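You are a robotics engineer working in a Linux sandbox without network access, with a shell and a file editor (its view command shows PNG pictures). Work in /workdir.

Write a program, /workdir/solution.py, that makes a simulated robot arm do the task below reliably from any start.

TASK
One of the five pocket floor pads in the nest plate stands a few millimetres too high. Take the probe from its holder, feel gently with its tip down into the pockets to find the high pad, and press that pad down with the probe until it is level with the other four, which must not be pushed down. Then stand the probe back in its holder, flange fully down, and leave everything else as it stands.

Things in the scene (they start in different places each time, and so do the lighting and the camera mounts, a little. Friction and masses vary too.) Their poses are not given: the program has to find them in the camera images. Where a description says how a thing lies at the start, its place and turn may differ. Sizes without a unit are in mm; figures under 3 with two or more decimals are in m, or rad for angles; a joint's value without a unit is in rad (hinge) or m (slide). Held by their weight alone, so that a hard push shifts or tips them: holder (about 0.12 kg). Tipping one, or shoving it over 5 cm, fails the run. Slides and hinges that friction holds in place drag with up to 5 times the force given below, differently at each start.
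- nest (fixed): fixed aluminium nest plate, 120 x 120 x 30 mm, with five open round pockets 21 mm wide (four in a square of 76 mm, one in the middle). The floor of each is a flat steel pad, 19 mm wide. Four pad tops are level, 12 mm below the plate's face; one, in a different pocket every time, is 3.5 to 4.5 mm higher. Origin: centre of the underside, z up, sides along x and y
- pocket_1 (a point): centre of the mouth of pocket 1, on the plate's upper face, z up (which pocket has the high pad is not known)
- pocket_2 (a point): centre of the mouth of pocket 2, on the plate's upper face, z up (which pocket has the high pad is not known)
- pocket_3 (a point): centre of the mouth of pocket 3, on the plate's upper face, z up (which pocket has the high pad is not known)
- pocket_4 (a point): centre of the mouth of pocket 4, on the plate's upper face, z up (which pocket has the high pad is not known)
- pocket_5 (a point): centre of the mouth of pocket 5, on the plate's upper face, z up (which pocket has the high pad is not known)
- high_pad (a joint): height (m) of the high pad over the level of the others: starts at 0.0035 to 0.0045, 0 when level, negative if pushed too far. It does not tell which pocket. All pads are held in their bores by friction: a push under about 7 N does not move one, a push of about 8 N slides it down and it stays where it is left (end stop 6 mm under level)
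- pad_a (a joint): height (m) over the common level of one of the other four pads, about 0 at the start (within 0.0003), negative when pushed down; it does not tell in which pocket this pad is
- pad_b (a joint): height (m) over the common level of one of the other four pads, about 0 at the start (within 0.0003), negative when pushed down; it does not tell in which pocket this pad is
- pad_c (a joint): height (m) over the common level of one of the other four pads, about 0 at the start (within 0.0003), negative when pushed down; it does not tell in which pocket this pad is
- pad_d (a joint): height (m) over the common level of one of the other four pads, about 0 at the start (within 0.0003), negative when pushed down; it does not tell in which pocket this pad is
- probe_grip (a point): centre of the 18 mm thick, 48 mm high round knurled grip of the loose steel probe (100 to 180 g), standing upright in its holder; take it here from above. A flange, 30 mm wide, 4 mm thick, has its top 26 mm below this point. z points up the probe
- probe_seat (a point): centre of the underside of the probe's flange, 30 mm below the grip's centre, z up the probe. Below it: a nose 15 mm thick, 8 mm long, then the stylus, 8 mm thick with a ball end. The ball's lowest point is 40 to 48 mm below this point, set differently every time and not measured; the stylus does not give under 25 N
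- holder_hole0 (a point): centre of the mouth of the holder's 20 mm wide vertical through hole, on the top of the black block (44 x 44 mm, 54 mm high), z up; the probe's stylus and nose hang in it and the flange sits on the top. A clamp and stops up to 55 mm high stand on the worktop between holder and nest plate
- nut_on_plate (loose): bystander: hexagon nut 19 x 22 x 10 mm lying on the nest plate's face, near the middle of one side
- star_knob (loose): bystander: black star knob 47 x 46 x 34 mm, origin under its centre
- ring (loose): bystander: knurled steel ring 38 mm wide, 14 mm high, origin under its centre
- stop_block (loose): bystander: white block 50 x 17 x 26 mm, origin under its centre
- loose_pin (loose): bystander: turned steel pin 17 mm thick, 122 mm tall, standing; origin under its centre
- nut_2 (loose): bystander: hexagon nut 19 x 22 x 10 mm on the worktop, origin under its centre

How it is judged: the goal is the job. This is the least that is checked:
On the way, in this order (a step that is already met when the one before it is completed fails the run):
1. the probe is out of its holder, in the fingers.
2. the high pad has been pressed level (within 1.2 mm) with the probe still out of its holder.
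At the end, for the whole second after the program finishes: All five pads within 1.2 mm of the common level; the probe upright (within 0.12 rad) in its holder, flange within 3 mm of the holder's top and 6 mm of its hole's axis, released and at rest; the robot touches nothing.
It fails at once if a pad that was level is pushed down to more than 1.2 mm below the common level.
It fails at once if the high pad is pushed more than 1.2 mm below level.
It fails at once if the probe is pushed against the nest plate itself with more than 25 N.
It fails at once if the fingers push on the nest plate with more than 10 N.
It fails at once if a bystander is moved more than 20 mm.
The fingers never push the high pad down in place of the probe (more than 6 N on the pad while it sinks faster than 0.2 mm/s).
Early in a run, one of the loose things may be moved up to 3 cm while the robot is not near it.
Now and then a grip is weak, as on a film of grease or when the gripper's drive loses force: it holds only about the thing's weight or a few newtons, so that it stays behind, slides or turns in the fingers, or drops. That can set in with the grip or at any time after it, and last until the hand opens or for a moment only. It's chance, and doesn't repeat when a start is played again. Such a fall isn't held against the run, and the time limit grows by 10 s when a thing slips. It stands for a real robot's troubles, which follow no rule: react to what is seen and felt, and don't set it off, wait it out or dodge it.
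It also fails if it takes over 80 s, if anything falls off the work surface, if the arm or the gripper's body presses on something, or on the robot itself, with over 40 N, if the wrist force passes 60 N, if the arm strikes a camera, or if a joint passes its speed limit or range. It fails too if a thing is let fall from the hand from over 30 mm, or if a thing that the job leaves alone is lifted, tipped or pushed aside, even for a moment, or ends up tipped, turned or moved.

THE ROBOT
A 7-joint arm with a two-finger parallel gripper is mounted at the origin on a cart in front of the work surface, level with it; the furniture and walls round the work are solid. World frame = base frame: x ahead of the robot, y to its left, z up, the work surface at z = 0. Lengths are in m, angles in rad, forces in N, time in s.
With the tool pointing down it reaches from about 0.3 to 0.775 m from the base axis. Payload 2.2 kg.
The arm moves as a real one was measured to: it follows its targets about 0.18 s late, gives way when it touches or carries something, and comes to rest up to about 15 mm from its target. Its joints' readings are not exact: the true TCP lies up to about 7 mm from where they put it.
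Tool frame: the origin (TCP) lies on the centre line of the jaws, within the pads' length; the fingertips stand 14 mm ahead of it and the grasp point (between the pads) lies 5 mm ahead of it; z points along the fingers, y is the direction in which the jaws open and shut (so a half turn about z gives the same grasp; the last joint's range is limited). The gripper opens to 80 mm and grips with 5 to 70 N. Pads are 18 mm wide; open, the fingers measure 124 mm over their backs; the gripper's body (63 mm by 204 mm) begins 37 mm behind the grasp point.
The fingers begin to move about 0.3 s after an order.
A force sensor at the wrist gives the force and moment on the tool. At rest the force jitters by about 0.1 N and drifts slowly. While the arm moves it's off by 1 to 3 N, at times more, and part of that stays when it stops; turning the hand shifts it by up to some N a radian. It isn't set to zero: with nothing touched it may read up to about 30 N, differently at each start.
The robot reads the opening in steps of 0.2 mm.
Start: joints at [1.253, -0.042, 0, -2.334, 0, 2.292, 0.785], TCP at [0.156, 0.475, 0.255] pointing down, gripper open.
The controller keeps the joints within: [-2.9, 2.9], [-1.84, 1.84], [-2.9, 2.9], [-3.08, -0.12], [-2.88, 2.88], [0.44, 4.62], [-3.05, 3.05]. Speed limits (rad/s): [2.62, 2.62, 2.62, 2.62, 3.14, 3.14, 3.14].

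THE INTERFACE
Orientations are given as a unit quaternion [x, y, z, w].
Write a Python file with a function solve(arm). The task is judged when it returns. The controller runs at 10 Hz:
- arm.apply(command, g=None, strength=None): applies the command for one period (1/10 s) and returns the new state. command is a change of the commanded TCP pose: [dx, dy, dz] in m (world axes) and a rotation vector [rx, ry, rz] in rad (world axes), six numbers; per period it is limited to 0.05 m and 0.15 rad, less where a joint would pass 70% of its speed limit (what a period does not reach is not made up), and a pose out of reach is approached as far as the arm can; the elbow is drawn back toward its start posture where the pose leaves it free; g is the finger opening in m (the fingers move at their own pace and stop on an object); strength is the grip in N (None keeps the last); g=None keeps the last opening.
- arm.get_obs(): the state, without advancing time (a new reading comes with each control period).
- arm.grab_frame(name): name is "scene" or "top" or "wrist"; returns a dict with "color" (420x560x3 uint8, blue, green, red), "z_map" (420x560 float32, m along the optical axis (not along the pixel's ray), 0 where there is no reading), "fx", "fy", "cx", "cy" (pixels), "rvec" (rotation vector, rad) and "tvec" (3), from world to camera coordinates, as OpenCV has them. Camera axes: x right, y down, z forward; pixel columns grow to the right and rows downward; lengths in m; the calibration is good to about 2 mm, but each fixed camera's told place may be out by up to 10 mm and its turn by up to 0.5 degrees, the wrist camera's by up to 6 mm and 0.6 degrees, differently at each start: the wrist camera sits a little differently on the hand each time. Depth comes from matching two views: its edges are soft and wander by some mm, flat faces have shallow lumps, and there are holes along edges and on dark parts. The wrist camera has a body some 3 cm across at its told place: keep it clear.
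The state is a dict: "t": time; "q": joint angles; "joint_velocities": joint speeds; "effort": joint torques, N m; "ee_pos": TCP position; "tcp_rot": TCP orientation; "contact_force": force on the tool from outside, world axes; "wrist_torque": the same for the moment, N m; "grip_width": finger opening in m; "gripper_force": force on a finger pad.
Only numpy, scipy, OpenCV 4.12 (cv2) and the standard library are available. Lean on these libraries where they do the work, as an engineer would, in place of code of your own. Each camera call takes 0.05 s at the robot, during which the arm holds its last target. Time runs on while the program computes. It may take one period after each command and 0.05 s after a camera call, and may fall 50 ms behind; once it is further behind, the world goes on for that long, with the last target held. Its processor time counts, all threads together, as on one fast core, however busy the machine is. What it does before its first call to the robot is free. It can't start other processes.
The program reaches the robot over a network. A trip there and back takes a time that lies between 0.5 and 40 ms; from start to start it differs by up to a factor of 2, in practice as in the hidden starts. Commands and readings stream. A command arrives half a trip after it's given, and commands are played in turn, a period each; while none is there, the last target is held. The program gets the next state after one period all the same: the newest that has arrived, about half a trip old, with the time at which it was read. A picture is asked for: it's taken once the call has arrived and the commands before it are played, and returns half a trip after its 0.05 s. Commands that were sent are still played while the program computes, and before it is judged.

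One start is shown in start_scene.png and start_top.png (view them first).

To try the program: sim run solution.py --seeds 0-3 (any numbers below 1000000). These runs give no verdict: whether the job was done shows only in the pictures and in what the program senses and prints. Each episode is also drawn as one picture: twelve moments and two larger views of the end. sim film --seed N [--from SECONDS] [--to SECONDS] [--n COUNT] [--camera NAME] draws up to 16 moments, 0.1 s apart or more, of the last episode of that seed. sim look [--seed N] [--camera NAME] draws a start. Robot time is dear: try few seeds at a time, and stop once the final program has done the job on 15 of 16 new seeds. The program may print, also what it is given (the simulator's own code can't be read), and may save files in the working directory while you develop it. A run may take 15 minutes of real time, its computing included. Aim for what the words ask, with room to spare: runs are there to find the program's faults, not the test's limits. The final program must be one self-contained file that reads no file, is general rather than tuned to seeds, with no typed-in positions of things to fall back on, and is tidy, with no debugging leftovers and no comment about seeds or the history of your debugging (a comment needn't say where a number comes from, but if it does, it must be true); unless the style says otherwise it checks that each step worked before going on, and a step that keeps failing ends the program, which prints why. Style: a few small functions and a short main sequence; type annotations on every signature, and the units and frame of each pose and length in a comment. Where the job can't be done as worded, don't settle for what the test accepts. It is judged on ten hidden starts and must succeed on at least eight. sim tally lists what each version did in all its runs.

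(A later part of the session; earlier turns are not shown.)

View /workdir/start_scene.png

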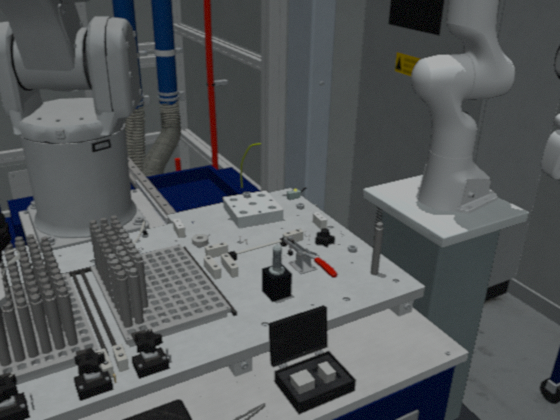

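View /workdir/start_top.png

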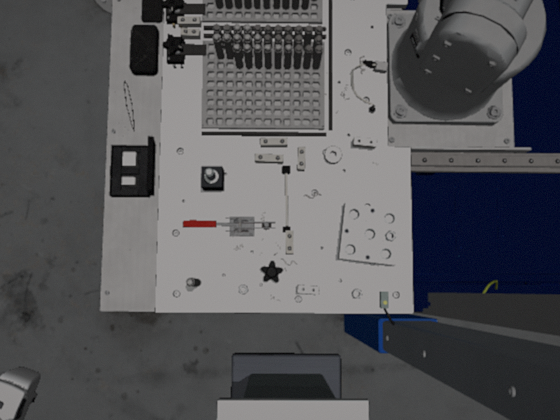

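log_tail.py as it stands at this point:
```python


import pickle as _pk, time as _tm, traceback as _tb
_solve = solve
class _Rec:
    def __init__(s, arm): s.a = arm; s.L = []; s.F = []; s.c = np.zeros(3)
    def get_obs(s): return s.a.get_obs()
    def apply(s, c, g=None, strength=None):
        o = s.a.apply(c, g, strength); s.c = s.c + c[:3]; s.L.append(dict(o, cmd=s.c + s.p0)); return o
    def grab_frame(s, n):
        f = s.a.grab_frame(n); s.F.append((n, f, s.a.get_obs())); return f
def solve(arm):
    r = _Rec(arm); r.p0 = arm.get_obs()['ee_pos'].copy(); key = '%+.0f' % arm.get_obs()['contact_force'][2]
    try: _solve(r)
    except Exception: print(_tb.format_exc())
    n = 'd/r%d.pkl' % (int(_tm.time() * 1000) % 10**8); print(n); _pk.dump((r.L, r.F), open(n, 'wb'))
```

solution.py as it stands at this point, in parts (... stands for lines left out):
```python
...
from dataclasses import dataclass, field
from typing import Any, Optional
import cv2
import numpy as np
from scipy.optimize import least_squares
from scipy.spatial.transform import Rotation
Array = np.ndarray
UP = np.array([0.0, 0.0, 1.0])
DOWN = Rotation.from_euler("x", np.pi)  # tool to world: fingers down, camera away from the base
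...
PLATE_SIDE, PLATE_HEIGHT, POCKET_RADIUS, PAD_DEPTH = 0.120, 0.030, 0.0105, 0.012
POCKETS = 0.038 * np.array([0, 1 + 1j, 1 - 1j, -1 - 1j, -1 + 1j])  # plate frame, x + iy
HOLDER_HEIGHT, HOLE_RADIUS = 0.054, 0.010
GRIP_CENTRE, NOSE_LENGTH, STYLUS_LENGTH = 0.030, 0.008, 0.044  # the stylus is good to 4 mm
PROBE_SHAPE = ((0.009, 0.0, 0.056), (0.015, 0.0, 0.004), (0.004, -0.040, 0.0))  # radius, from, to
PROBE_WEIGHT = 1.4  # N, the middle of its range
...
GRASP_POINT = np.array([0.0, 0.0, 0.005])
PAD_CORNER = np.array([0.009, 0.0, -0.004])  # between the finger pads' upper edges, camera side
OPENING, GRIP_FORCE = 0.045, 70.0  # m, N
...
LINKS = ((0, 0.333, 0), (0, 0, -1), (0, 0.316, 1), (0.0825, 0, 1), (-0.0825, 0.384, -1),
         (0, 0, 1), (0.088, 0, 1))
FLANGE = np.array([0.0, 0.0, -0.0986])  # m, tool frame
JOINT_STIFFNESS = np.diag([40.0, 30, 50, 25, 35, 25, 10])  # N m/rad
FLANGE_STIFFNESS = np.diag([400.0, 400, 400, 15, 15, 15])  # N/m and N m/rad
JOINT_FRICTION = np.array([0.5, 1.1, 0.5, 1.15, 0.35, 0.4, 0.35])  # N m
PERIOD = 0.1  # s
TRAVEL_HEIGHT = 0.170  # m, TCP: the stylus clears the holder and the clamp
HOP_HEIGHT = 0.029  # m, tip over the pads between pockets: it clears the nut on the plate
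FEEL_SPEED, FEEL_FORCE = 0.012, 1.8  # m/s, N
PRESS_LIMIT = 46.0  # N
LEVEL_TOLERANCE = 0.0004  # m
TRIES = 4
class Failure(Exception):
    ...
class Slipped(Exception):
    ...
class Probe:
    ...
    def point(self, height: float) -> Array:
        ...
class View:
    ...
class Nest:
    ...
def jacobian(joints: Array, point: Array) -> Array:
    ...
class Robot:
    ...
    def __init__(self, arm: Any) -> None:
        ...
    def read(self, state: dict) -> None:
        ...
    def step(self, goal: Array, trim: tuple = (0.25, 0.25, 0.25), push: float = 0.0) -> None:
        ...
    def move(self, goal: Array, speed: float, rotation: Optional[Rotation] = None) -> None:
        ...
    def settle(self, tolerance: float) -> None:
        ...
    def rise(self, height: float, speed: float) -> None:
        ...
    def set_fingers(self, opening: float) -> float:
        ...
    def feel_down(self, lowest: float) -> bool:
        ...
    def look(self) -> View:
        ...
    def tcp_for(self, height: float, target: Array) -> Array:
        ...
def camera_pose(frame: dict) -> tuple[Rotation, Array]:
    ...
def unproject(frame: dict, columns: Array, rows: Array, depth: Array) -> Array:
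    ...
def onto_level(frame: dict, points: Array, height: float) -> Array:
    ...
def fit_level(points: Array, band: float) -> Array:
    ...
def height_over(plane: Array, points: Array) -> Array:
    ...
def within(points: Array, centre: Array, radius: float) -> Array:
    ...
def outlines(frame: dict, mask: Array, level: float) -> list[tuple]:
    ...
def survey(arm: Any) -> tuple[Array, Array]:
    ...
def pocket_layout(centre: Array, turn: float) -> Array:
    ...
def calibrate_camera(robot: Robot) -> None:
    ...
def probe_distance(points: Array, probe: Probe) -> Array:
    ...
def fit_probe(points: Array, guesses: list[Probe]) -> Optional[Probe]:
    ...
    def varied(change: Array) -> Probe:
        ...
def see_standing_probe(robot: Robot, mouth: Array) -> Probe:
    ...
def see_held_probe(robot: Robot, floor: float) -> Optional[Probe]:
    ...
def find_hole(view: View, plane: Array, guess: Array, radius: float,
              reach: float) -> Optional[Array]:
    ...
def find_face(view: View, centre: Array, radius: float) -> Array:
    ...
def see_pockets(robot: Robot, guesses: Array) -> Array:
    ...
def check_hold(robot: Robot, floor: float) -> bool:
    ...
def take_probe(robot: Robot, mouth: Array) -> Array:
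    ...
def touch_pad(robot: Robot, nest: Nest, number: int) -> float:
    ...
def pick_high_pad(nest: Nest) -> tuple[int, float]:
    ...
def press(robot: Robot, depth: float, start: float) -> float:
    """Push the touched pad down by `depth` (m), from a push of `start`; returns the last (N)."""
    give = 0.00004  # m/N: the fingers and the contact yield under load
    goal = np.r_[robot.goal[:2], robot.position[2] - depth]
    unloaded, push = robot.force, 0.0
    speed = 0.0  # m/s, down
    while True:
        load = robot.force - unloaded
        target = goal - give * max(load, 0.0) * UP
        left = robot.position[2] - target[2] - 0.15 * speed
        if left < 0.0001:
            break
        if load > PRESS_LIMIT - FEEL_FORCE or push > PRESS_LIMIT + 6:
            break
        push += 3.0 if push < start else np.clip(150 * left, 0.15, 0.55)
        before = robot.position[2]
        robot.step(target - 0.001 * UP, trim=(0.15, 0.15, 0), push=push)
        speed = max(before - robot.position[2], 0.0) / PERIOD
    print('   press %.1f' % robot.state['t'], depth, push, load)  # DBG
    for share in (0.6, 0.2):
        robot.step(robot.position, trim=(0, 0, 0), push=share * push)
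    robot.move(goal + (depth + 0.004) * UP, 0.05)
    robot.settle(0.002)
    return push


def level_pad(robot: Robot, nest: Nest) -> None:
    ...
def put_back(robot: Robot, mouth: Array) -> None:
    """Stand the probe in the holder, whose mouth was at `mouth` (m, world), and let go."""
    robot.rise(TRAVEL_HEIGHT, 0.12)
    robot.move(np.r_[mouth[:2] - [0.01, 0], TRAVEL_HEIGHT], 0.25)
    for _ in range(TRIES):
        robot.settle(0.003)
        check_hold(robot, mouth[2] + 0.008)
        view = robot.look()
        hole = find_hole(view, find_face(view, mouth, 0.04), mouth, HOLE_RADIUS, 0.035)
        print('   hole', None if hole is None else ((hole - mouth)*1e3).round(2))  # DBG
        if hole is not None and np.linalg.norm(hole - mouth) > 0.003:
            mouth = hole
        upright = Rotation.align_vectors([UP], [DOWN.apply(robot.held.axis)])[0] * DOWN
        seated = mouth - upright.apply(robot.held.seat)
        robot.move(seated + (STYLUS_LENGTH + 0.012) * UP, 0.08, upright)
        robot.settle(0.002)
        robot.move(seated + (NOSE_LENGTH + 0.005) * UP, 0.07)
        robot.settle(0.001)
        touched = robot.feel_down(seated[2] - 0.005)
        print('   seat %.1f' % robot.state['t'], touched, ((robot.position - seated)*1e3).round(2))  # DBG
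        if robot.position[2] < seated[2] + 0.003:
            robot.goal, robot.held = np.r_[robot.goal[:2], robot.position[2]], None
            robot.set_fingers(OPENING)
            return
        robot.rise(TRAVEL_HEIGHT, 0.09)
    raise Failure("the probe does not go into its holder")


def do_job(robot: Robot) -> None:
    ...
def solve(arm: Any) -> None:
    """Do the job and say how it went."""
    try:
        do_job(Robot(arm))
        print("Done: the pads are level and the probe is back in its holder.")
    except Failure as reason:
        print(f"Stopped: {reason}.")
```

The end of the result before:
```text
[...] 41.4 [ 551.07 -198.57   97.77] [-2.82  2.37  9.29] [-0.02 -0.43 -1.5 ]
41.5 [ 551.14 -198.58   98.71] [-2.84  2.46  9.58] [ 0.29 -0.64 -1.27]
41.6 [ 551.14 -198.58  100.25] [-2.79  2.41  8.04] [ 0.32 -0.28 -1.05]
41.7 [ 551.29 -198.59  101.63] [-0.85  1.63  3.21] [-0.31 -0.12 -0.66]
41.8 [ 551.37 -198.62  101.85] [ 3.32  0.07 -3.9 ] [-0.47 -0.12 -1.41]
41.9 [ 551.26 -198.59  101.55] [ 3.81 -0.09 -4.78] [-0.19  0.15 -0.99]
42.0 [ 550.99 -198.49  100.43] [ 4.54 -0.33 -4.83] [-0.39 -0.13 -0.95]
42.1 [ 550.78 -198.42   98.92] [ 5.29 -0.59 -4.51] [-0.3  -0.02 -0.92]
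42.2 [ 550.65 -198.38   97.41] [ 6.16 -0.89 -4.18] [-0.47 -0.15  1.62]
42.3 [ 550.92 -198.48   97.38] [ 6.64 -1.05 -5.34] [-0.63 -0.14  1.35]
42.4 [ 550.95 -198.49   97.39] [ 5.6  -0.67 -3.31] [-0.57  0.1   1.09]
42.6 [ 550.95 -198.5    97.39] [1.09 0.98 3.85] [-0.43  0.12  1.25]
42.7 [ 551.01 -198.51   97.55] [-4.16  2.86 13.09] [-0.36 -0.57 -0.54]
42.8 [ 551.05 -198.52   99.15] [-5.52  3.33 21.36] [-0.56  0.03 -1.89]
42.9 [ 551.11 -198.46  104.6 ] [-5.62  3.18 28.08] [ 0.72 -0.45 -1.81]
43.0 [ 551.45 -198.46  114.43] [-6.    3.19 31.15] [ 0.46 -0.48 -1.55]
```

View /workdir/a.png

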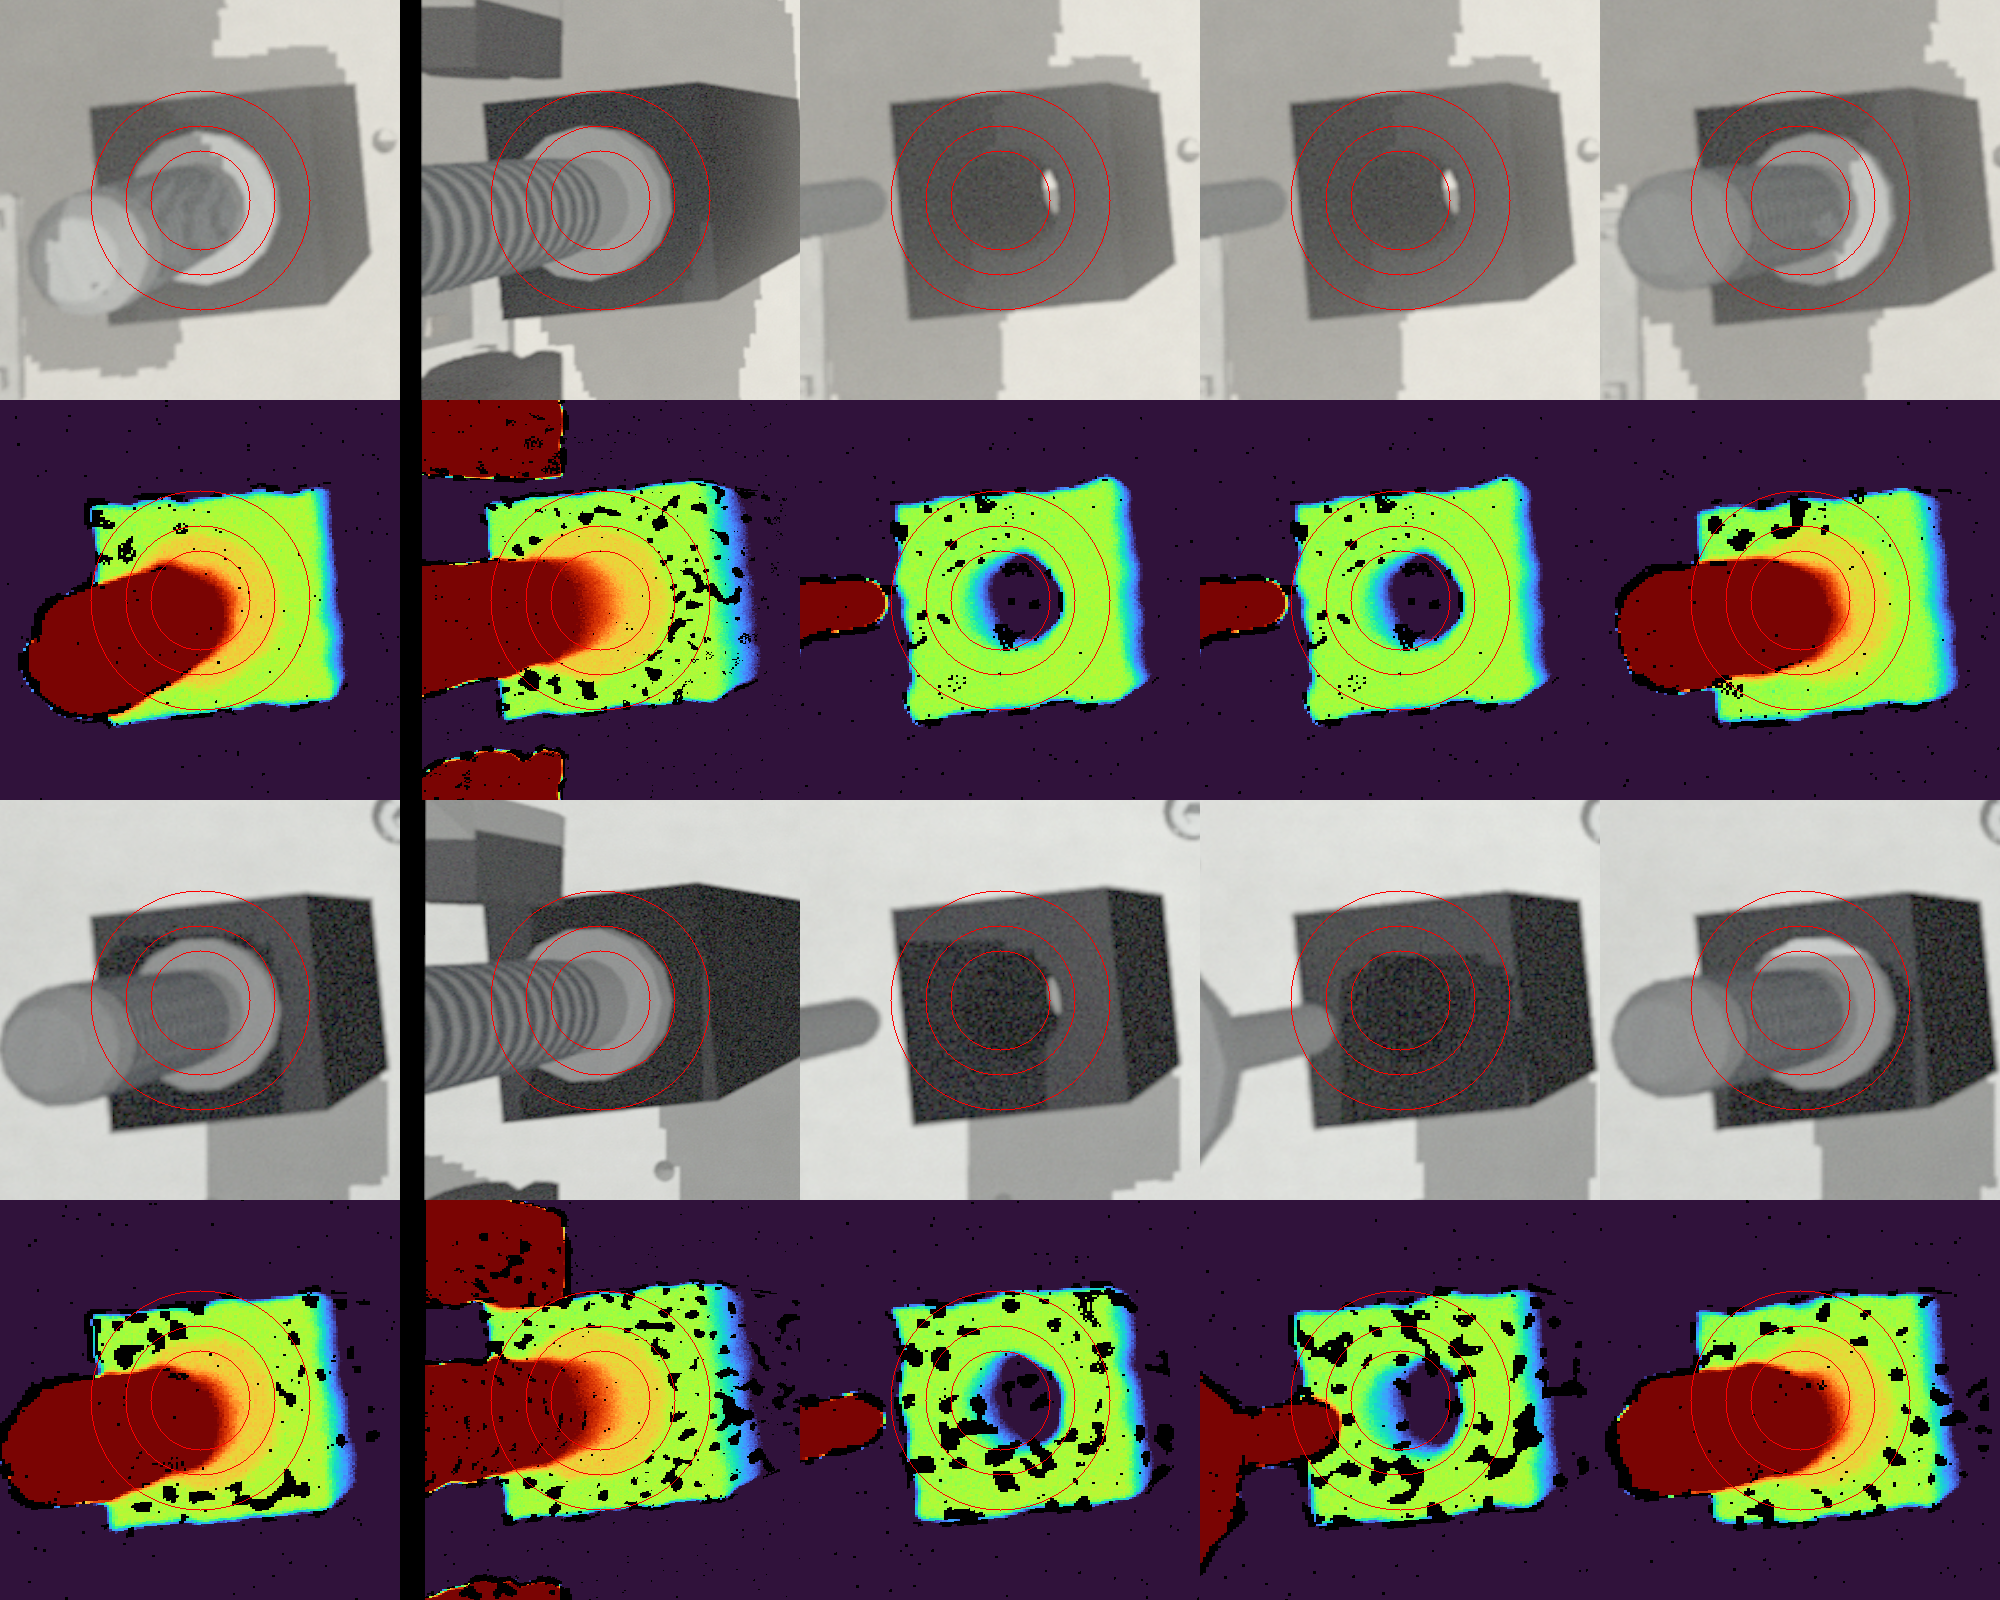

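```bash
cd /workdir; python3 - <<'E'
s=open('solution.py').read()
s=s.replace("""        print('   hole',""","""        if hole is not None:
            hole = hole - [0.0025, 0, 0]
        print('   hole',""")
s=s.replace("give = 0.00004","give = 0.00005").replace("0.15 * speed","0.06 * speed")
s=s.replace("np.clip(150 * left, 0.15, 0.55)","np.clip(200 * left, 0.25, 0.6)")
s=s.replace("        do_job(Robot(arm))\n","        arm.robot = Robot(arm)  # DBG\n        do_job(arm.robot)\n")
open('solution.py','w').write(s)
t=open('log_tail.py').read()
t=t.replace("    try: _solve(r)\n","""    try:
        _solve(r); print('   T_end', r.get_obs()['t']); _truth(r.robot)
""")
t+='''
_sp = see_pockets
def _pads(v, P):
    pl = find_face(v, P[0], 0.055); h = height_over(pl, v.points); out = []
    for p in P:
        m = within(v.points, p, 0.006) & (h < -0.004) & (h > -0.022); ring = within(v.points, p, 0.019) & ~within(v.points, p, 0.014) & (abs(h) < .002)
        out.append(np.median(h[m]) - np.median(h[ring]) + .012 if m.sum() > 8 else np.nan)
    return np.array(out) * 1e3
_P = []
def see_pockets(robot, g):
    P = _sp(robot, g); _P.append(P); return P
def _truth(robot):
    if not _P or robot.held: return
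    P = _P[-1]; robot.rise(0.17, .1); robot.move(np.r_[P[0, :2] - [.02, 0], 0.17], .3); robot.rise(.13, .1); robot.settle(.003)
    print('   CAMERA pads', np.nanmean([_pads(robot.look(), P) for _ in range(2)], axis=0).round(2))
'''
open('log_tail.py','w').write(t)
E
cat solution.py log_tail.py > t.py; sim run t.py --seeds 3-10 > o1.txt; grep -v "drawn" o1.txt
```

```text
seed 3: ran (50.32 s)
  peaks (forces smoothed over 0.04 s; joint_speed as a share of its limit): {'wrist_N': 10.3, 'joint_speed': 0.32}
  printed:
       stand [658.4  168.27  54.39] [656.42 168.97  54.32] [-0.017  0.004  1.   ]
       hold 7.6 [ 0.3   0.59 34.84] [-0.014 -0.009 -1.   ] 0.016748 70.0
       hold 10.6 [ 0.47  0.29 34.82] [-0.018  0.003 -1.   ] 0.016748 70.0
       hold 14.3 [ 0.39  0.24 34.84] [-0.015 -0.001 -1.   ] 0.016748 70.0
       touch 14.3 0 True [  0.09  -0.09 -13.7 ] 95.36
       hold 18.0 [ 0.24  0.33 34.82] [-0.011 -0.001 -1.   ] 0.016748 70.0
       touch 18.0 1 True [  0.11   0.35 -10.14] 98.9
       hold 22.1 [ 0.29  0.32 34.81] [-0.012 -0.004 -1.   ] 0.016748 70.0
       touch 22.1 2 True [  0.59  -0.04 -13.52] 95.51
       hold 26.1 [ 0.3   0.39 34.78] [-0.015 -0.007 -1.   ] 0.016748 70.0
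       touch 26.1 3 True [  1.32  -0.26 -13.55] 95.44
       hold 29.8 [ 0.18  0.37 34.77] [-0.009 -0.001 -1.   ] 0.016748 70.0
       touch 29.8 4 True [ -0.11   0.66 -13.91] 95.08
       hold 33.3 [ 0.29  0.37 34.82] [-0.013 -0.002 -1.   ] 0.016748 70.0
       touch 33.3 1 True [  0.67   0.19 -10.14] 98.89
    Pad 2 stands +3.52 mm over the others.
       press 35.4 0.003524972262632743 11.682691166519321 9.340656661983868
       hold 37.3 [ 0.25  0.29 34.73] [-0.013 -0.002 -1.   ] 0.016748 70.0
       touch 37.3 1 True [  0.35   0.12 -13.92] 95.02
    Pad 2 stands -0.25 mm over the others.
       hold 40.0 [ 0.46  0.5  34.87] [-0.018 -0.003 -1.   ] 0.016748 70.0
       hole [0.5  0.5  0.01]
       seat 44.3 True [ 0.52 -0.13 -0.06]
       end [ 2.6  -0.36 -0.47] [-0.028 -0.013  1.   ]
    Done: the pads are level and the probe is back in its holder.
       T_end 46.3167
       CAMERA pads [-0.03 -0.31  0.11  0.16 -0.19]
    d/r18478223.pkl
seed 4: ran (49.87 s, 0.14 s of it while the program computed)
  peaks (forces smoothed over 0.04 s; joint_speed as a share of its limit): {'wrist_N': 10.63, 'joint_speed': 0.23}
  printed:
       stand [587.84 230.81  54.04] [585.72 230.91  53.97] [-0.023  0.     1.   ]
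       hold 7.2 [ 0.51  0.6  34.59] [-0.021 -0.001 -1.   ] 0.016748 70.0
       hold 10.4 [ 0.71  0.56 34.63] [-0.026  0.001 -1.   ] 0.016748 70.0
       hold 13.8 [ 0.47  0.76 34.56] [-0.02  -0.004 -1.   ] 0.016748 70.0
       touch 13.8 0 True [-1.00e-02 -3.10e-01 -1.03e+01] 98.22
       hold 17.3 [ 0.55  0.56 34.62] [-0.022  0.001 -1.   ] 0.016748 70.0
       touch 17.3 1 True [ 0.27  0.64 -9.94] 98.64
       hold 20.9 [ 0.53  0.57 34.62] [-0.023  0.001 -1.   ] 0.016748 70.0
       touch 20.9 2 True [ 0.19  0.04 -6.18] 102.4
       hold 24.6 [ 0.52  0.74 34.65] [-0.023 -0.006 -1.   ] 0.016748 70.0
       touch 24.6 3 True [  0.59  -0.33 -10.26] 98.34
       hold 28.5 [ 0.41  0.61 34.61] [-0.019  0.    -1.   ] 0.016748 70.0
       touch 28.5 4 True [  0.14   0.5  -10.22] 98.35
       hold 32.1 [ 0.44  0.51 34.65] [-0.02   0.001 -1.   ] 0.016748 70.0
       touch 32.1 2 True [ 0.02  0.53 -6.19] 102.42
    Pad 3 stands +3.99 mm over the others.
       press 34.3 0.003986481921522449 12.000240766743177 9.431072721885576
       hold 36.2 [ 0.6   0.71 34.6 ] [-0.025 -0.003 -1.   ] 0.016748 70.0
       touch 36.2 2 True [  0.34  -0.12 -10.19] 98.36
    Pad 3 stands -0.01 mm over the others.
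       hold 39.0 [ 0.57  0.48 34.59] [-0.024  0.001 -1.   ] 0.016748 70.0
       hole [ 0.    0.   -0.26]
       seat 43.6 True [ 0.5   0.07 -0.01]
       end [ 3.02 -0.86 -0.69] [-0.04  -0.008  0.999]
    Done: the pads are level and the probe is back in its holder.
       T_end 45.675
       CAMERA pads [-0.18  0.49 -0.15  0.05  0.08]
    d/r18477258.pkl
seed 5: ran (49.85 s, 0.13 s of it while the program computed)
  peaks (forces smoothed over 0.04 s; joint_speed as a share of its limit): {'wrist_N': 10.43, 'joint_speed': 0.22}
  printed:
       stand [613.62 159.68  54.3 ] [611.3  160.37  54.09] [-0.021  0.006  1.   ]
       hold 7.2 [ 0.7   0.6  34.51] [-0.023 -0.006 -1.   ] 0.016748 69.9
       hold 10.2 [ 0.76  0.75 34.48] [-0.025 -0.01  -1.   ] 0.016748 69.9
       hold 13.7 [ 0.7   0.66 34.45] [-0.022 -0.005 -1.   ] 0.016748 69.9
       touch 13.7 0 True [ -0.13   0.51 -12.83] 96.35
       hold 17.3 [ 0.61  0.85 34.44] [-0.02  -0.011 -1.   ] 0.016748 69.9
       touch 17.3 1 True [  0.22  -0.21 -12.38] 96.78
       hold 21.5 [ 0.73  0.79 34.48] [-0.023 -0.008 -1.   ] 0.016748 69.9
       touch 21.5 2 True [  0.03   0.33 -12.81] 96.39
       hold 24.9 [ 0.68  0.58 34.48] [-0.022 -0.004 -1.   ] 0.016748 69.9
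       touch 24.9 3 True [ 0.14  0.6  -8.15] 101.05
       hold 28.7 [ 0.59  0.69 34.46] [-0.02  -0.007 -1.   ] 0.016748 69.9
       touch 28.7 4 True [  0.46  -0.64 -12.53] 96.65
       hold 32.3 [ 0.85  0.67 34.52] [-0.027 -0.006 -1.   ] 0.016748 69.9
       touch 32.3 3 True [ 0.46  0.2  -8.2 ] 101.03
    Pad 4 stands +4.44 mm over the others.
       press 34.5 0.004435120640017973 12.052362191877451 9.632014766297132
       hold 36.6 [ 0.76  0.72 34.48] [-0.024 -0.01  -1.   ] 0.016748 69.9
       touch 36.6 3 True [  0.46  -0.11 -12.59] 96.61
    Pad 4 stands +0.05 mm over the others.
       hold 39.4 [ 0.78  0.74 34.46] [-0.025 -0.011 -1.   ] 0.016748 69.9
       hole [ 0.   -0.5   0.24]
       seat 43.8 True [-0.06  0.01  0.02]
       end [ 2.43 -1.22 -0.46] [-0.033  0.004  0.999]
    Done: the pads are level and the probe is back in its holder.
       T_end 45.875
       CAMERA pads [-0.21  0.39 -0.33 -0.07  0.23]
    d/r18481730.pkl
seed 6: ran (49.14 s, 0.12 s of it while the program computed)
  peaks (forces smoothed over 0.04 s; joint_speed as a share of its limit): {'wrist_N': 10.55, 'joint_speed': 0.25}
  printed:
       stand [634.42 172.63  54.49] [632.65 172.9   54.47] [-0.021  0.008  1.   ]
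       hold 7.0 [ 0.16  0.61 34.67] [-0.011 -0.005 -1.   ] 0.016748 70.0
       hold 10.1 [ 0.3   0.57 34.69] [-0.014 -0.002 -1.   ] 0.016748 70.0
       hold 13.4 [ 0.16  0.67 34.62] [-0.01  -0.005 -1.   ] 0.016748 70.0
       touch 13.4 0 True [ 0.29  0.09 -8.62] 100.4
       hold 17.0 [ 0.2   0.55 34.66] [-0.011 -0.002 -1.   ] 0.016748 70.0
       touch 17.0 1 True [ 0.42  0.43 -9.04] 100.02
       hold 20.9 [ 0.32  0.47 34.75] [-0.014  0.002 -1.   ] 0.016748 70.0
       touch 20.9 2 True [ 0.37  0.42 -5.01] 104.15
       hold 24.6 [ 0.26  0.58 34.76] [-0.013 -0.003 -1.   ] 0.016748 70.0
       touch 24.6 3 True [-0.02 -0.17 -8.94] 100.21
       hold 28.5 [ 0.19  0.6  34.66] [-0.011 -0.004 -1.   ] 0.016748 70.0
       touch 28.5 4 True [ 0.31 -0.11 -8.87] 100.19
       hold 32.1 [ 0.3   0.67 34.71] [-0.012 -0.003 -1.   ] 0.016748 70.0
       touch 32.1 2 True [ 0.06  0.28 -4.97] 104.14
    Pad 3 stands +3.90 mm over the others.
       press 34.3 0.0039013626420654826 11.966392202323618 9.455332888376754
       hold 36.2 [ 0.15  0.74 34.68] [-0.008 -0.004 -1.   ] 0.016748 70.0
       touch 36.2 2 True [-0.32  0.15 -8.93] 100.16
    Pad 3 stands -0.06 mm over the others.
       hold 38.8 [ 0.49  0.62 34.72] [-0.02  -0.002 -1.   ] 0.016748 70.0
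       hole [ 0.5   0.5  -0.21]
       seat 43.0 True [-0.1  -0.03  0.01]
       end [ 1.93 -0.51 -0.54] [-0.032 -0.02   0.999]
    Done: the pads are level and the probe is back in its holder.
       T_end 45.075
       CAMERA pads [ 0.32 -0.05 -0.08 -0.11  0.12]
    d/r18476313.pkl
seed 7: ran (53.13 s, 0.05 s of it while the program computed)
  peaks (forces smoothed over 0.04 s; joint_speed as a share of its limit): {'wrist_N': 10.54, 'joint_speed': 0.27}
  printed:
       stand [657.06 132.03  54.05] [655.5  132.94  54.15] [-0.01   0.017  1.   ]
       hold 8.4 [-3.000e-02  9.800e-01  4.354e+01] [-0.014 -0.018 -1.   ] 0.017854 2.8
    The grip did not hold; gripping again.
       stand [655.29 133.04  53.99] [655.2  133.07  54.02] [-0.01  0.01  1.  ]
       hold 14.6 [ 0.39  0.71 34.39] [-0.005 -0.014 -1.   ] 0.016748 70.0
       hold 17.4 [ 0.65  0.48 34.36] [-0.013 -0.008 -1.   ] 0.016748 70.0
       hold 20.6 [ 0.48  0.53 34.41] [-0.006 -0.011 -1.   ] 0.016748 70.0
       touch 20.6 0 True [-0.08 -0.36 -9.09] 98.94
       hold 24.3 [ 0.46  0.7  34.34] [-0.006 -0.013 -1.   ] 0.016748 70.0
       touch 24.3 1 True [ 0.11  0.27 -9.07] 98.88
       hold 28.2 [ 0.38  0.51 34.39] [-0.004 -0.009 -1.   ] 0.016748 70.0
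       touch 28.2 2 True [-0.04  0.4  -8.82] 99.18
       hold 32.1 [ 0.32  0.48 34.39] [-0.001 -0.008 -1.   ] 0.016748 70.0
       touch 32.1 3 True [-0.31  0.21 -8.97] 99.04
       hold 35.9 [ 0.38  0.49 34.45] [-0.003 -0.011 -1.   ] 0.016748 70.0
       touch 35.9 4 True [ 0.44 -0.23 -5.2 ] 102.86
       hold 36.5 [ 0.52  0.55 34.46] [-0.007 -0.009 -1.   ] 0.016748 70.0
       touch 36.5 4 True [ 1.36 -0.39 -5.36] 102.71
    Pad 5 stands +3.63 mm over the others.
       press 38.7 0.003629972266301164 11.973011552249389 8.656994406656855
       hold 40.6 [ 0.39  0.61 34.42] [-0.003 -0.01  -1.   ] 0.016748 70.0
       touch 40.6 4 True [-0.04 -0.18 -8.75] 99.28
    Pad 5 stands +0.23 mm over the others.
       hold 43.2 [ 0.57  0.5  34.45] [-0.008 -0.007 -1.   ] 0.016748 70.0
       hole [ 1.   0.  -0.5]
       seat 47.3 True [-0.12  0.11  0.05]
       end [ 1.98 -1.14 -0.85] [-0.028 -0.005  1.   ]
    Done: the pads are level and the probe is back in its holder.
       T_end 49.375
       CAMERA pads [-0.17  0.    0.05  0.14  0.48]
    d/r18578720.pkl
seed 8: ran (49.38 s, 0.05 s of it while the program computed)
  peaks (forces smoothed over 0.04 s; joint_speed as a share of its limit): {'wrist_N': 10.77, 'joint_speed': 0.23}
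  printed:
       stand [612.3  179.79  53.55] [609.89 181.45  54.06] [-0.016  0.015  1.   ]
       hold 7.4 [ 0.25  0.58 34.61] [-0.011 -0.012 -1.   ] 0.016748 70.0
       hold 10.1 [ 0.4   0.59 34.58] [-0.015 -0.011 -1.   ] 0.016748 70.0
       hold 13.8 [ 0.24  0.6  34.6 ] [-0.013 -0.014 -1.   ] 0.016748 70.0
       touch 13.8 0 True [ -0.06  -0.06 -15.35] 92.46
       hold 17.3 [ 0.22  0.39 34.68] [-0.013 -0.007 -1.   ] 0.016748 70.0
       touch 17.3 1 True [ -0.04   1.02 -11.36] 96.53
       hold 21.3 [ 0.23  0.65 34.56] [-0.011 -0.014 -1.   ] 0.016748 70.0
       touch 21.3 2 True [  0.66  -0.48 -15.04] 92.73
       hold 25.2 [ 0.23  0.54 34.59] [-0.011 -0.01  -1.   ] 0.016748 70.0
       touch 25.2 3 True [  0.58   0.3  -15.27] 92.53
       hold 29.0 [ 0.14  0.55 34.59] [-0.009 -0.012 -1.   ] 0.016748 70.0
       touch 29.0 4 True [  0.2    0.17 -15.23] 92.57
       hold 32.6 [ 0.18  0.39 34.65] [-0.009 -0.01  -1.   ] 0.016748 70.0
       touch 32.6 1 True [  0.77   0.51 -11.41] 96.44
    Pad 2 stands +3.80 mm over the others.
       press 34.7 0.0038046077145157293 11.882213177862743 9.332197777451164
       hold 36.7 [ 0.15  0.48 34.65] [-0.008 -0.008 -1.   ] 0.016748 70.0
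       touch 36.7 1 True [  0.08   0.34 -15.31] 92.55
    Pad 2 stands -0.09 mm over the others.
       hold 39.2 [ 0.37  0.53 34.64] [-0.015 -0.013 -1.   ] 0.016748 70.0
       hole [ 0.5  -0.5  -0.75]
       seat 43.5 True [-0.22 -0.17  0.  ]
       end [ 2.51 -1.29 -1.07] [-0.039 -0.016  0.999]
    Done: the pads are level and the probe is back in its holder.
       T_end 45.525
       CAMERA pads [-0.06 -0.07 -0.07  0.31  0.28]
    d/r18568173.pkl
seed 9: ran (53.23 s, 0.06 s of it while the program computed)
  peaks (forces smoothed over 0.04 s; joint_speed as a share of its limit): {'wrist_N': 10.4, 'joint_speed': 0.26}
  printed:
       stand [631.04 184.01  54.83] [627.86 184.97  54.46] [-0.027  0.008  1.   ]
       hold 8.0 [ 0.2   0.55 39.12] [-0.028 -0.002 -1.   ] 0.017696 10.1
    The grip did not hold; gripping again.
       stand [627.82 185.02  54.34] [627.92 185.12  54.3 ] [-0.033 -0.002  0.999]
       hold 12.5 [ 0.04  0.5  34.44] [-0.016  0.    -1.   ] 0.016748 70.0
       hold 15.6 [ 0.28  0.52 34.45] [-0.02  0.   -1.  ] 0.016748 70.0
       hold 19.0 [ 0.17  0.75 34.5 ] [-0.019 -0.004 -1.   ] 0.016748 70.0
       touch 19.0 0 True [  0.03  -0.39 -11.44] 98.67
       hold 22.9 [ 0.1   0.5  34.49] [-0.016  0.001 -1.   ] 0.016748 70.0
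       touch 22.9 1 True [  0.14   0.77 -11.65] 98.45
       hold 27.1 [ 0.08  0.47 34.46] [-0.016  0.002 -1.   ] 0.016748 70.0
       touch 27.1 2 True [  0.09   0.1  -11.05] 99.03
       hold 30.9 [ 0.16  0.57 34.4 ] [-0.019 -0.003 -1.   ] 0.016748 70.0
       touch 30.9 3 True [  0.97  -0.32 -11.3 ] 98.71
       hold 34.7 [ 0.12  0.56 34.41] [-0.017 -0.004 -1.   ] 0.016748 70.0
       touch 34.7 4 True [ 0.28 -0.12 -7.22] 102.8
       hold 35.5 [ 0.04  0.6  34.43] [-0.015 -0.005 -1.   ] 0.016748 70.0
       touch 35.5 4 True [ 0.93 -0.28 -7.4 ] 102.64
    Pad 5 stands +3.96 mm over the others.
       press 37.7 0.003964059766819076 11.845861962062633 6.444225305276389
       hold 39.6 [-1.000e-02  6.000e-01  3.437e+01] [-0.012 -0.004 -1.   ] 0.016748 70.0
       touch 39.6 4 True [ -0.48   0.27 -10.99] 99.0
    Pad 5 stands +0.37 mm over the others.
       hold 42.3 [ 0.24  0.62 34.52] [-0.02  -0.002 -1.   ] 0.016748 70.0
       hole [1.   0.   0.89]
       seat 47.1 True [-0.33 -0.09  0.18]
       end [ 2.99 -1.37  0.16] [-0.044 -0.003  0.999]
    Done: the pads are level and the probe is back in its holder.
       T_end 49.1667
       CAMERA pads [ 0.09 -0.    0.46 -0.05  0.44]
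    d/r18584602.pkl
seed 10: ran (49.83 s, 0.11 s of it while the program computed)
  peaks (forces smoothed over 0.04 s; joint_speed as a share of its limit): {'wrist_N': 6.33, 'joint_speed': 0.23}
  printed:
       stand [602.97 222.55  54.32] [600.89 223.34  54.16] [-0.026 -0.001  1.   ]
       hold 7.1 [ 0.86  0.59 34.57] [-0.024 -0.005 -1.   ] 0.016748 70.0
       hold 10.3 [ 0.87  0.42 34.53] [-0.023  0.    -1.   ] 0.016748 70.0
       hold 13.6 [ 0.97  0.46 34.56] [-0.026 -0.004 -1.   ] 0.016748 70.0
       touch 13.6 0 True [  0.68  -0.03 -10.12] 98.96
       hold 17.6 [ 0.68  0.34 34.46] [-0.019  0.006 -1.   ] 0.016748 70.0
       touch 17.6 1 True [ -0.4    0.54 -14.01] 94.99
       hold 21.5 [ 0.65  0.43 34.5 ] [-0.016 -0.004 -1.   ] 0.016748 70.0
       touch 21.5 2 True [ -0.18  -0.39 -13.75] 95.29
       hold 25.3 [ 0.69  0.42 34.56] [-0.019  0.003 -1.   ] 0.016748 70.0
       touch 25.3 3 True [  0.12   0.55 -14.09] 95.01
       hold 29.3 [ 0.74  0.33 34.52] [-0.019  0.001 -1.   ] 0.016748 70.0
       touch 29.3 4 True [  0.4    0.03 -13.91] 95.15
       hold 32.7 [ 0.74  0.38 34.52] [-0.021 -0.003 -1.   ] 0.016748 70.0
       touch 32.7 0 True [ 9.000e-02 -1.000e-02 -1.017e+01] 98.89
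    Pad 1 stands +3.77 mm over the others.
       press 34.3 0.0037701226210981494 8.157822752754742 5.951978273724476
       hold 36.2 [ 0.88  0.3  34.57] [-0.024  0.003 -1.   ] 0.016748 70.0
       touch 36.2 0 True [  0.13   0.37 -14.43] 94.67
    Pad 1 stands -0.49 mm over the others.
       hold 39.1 [ 0.87  0.53 34.54] [-0.025  0.001 -1.   ] 0.016748 70.0
       hole [ 0.5   0.5  -0.05]
       seat 43.6 True [-0.53 -0.53  0.03]
       end [ 1.99 -0.79 -0.42] [-0.036 -0.007  0.999]
    Done: the pads are level and the probe is back in its holder.
       T_end 45.6667
       CAMERA pads [-0.37  0.23  0.12 -0.24  0.34]
    d/r18565471.pkl
8 run
```

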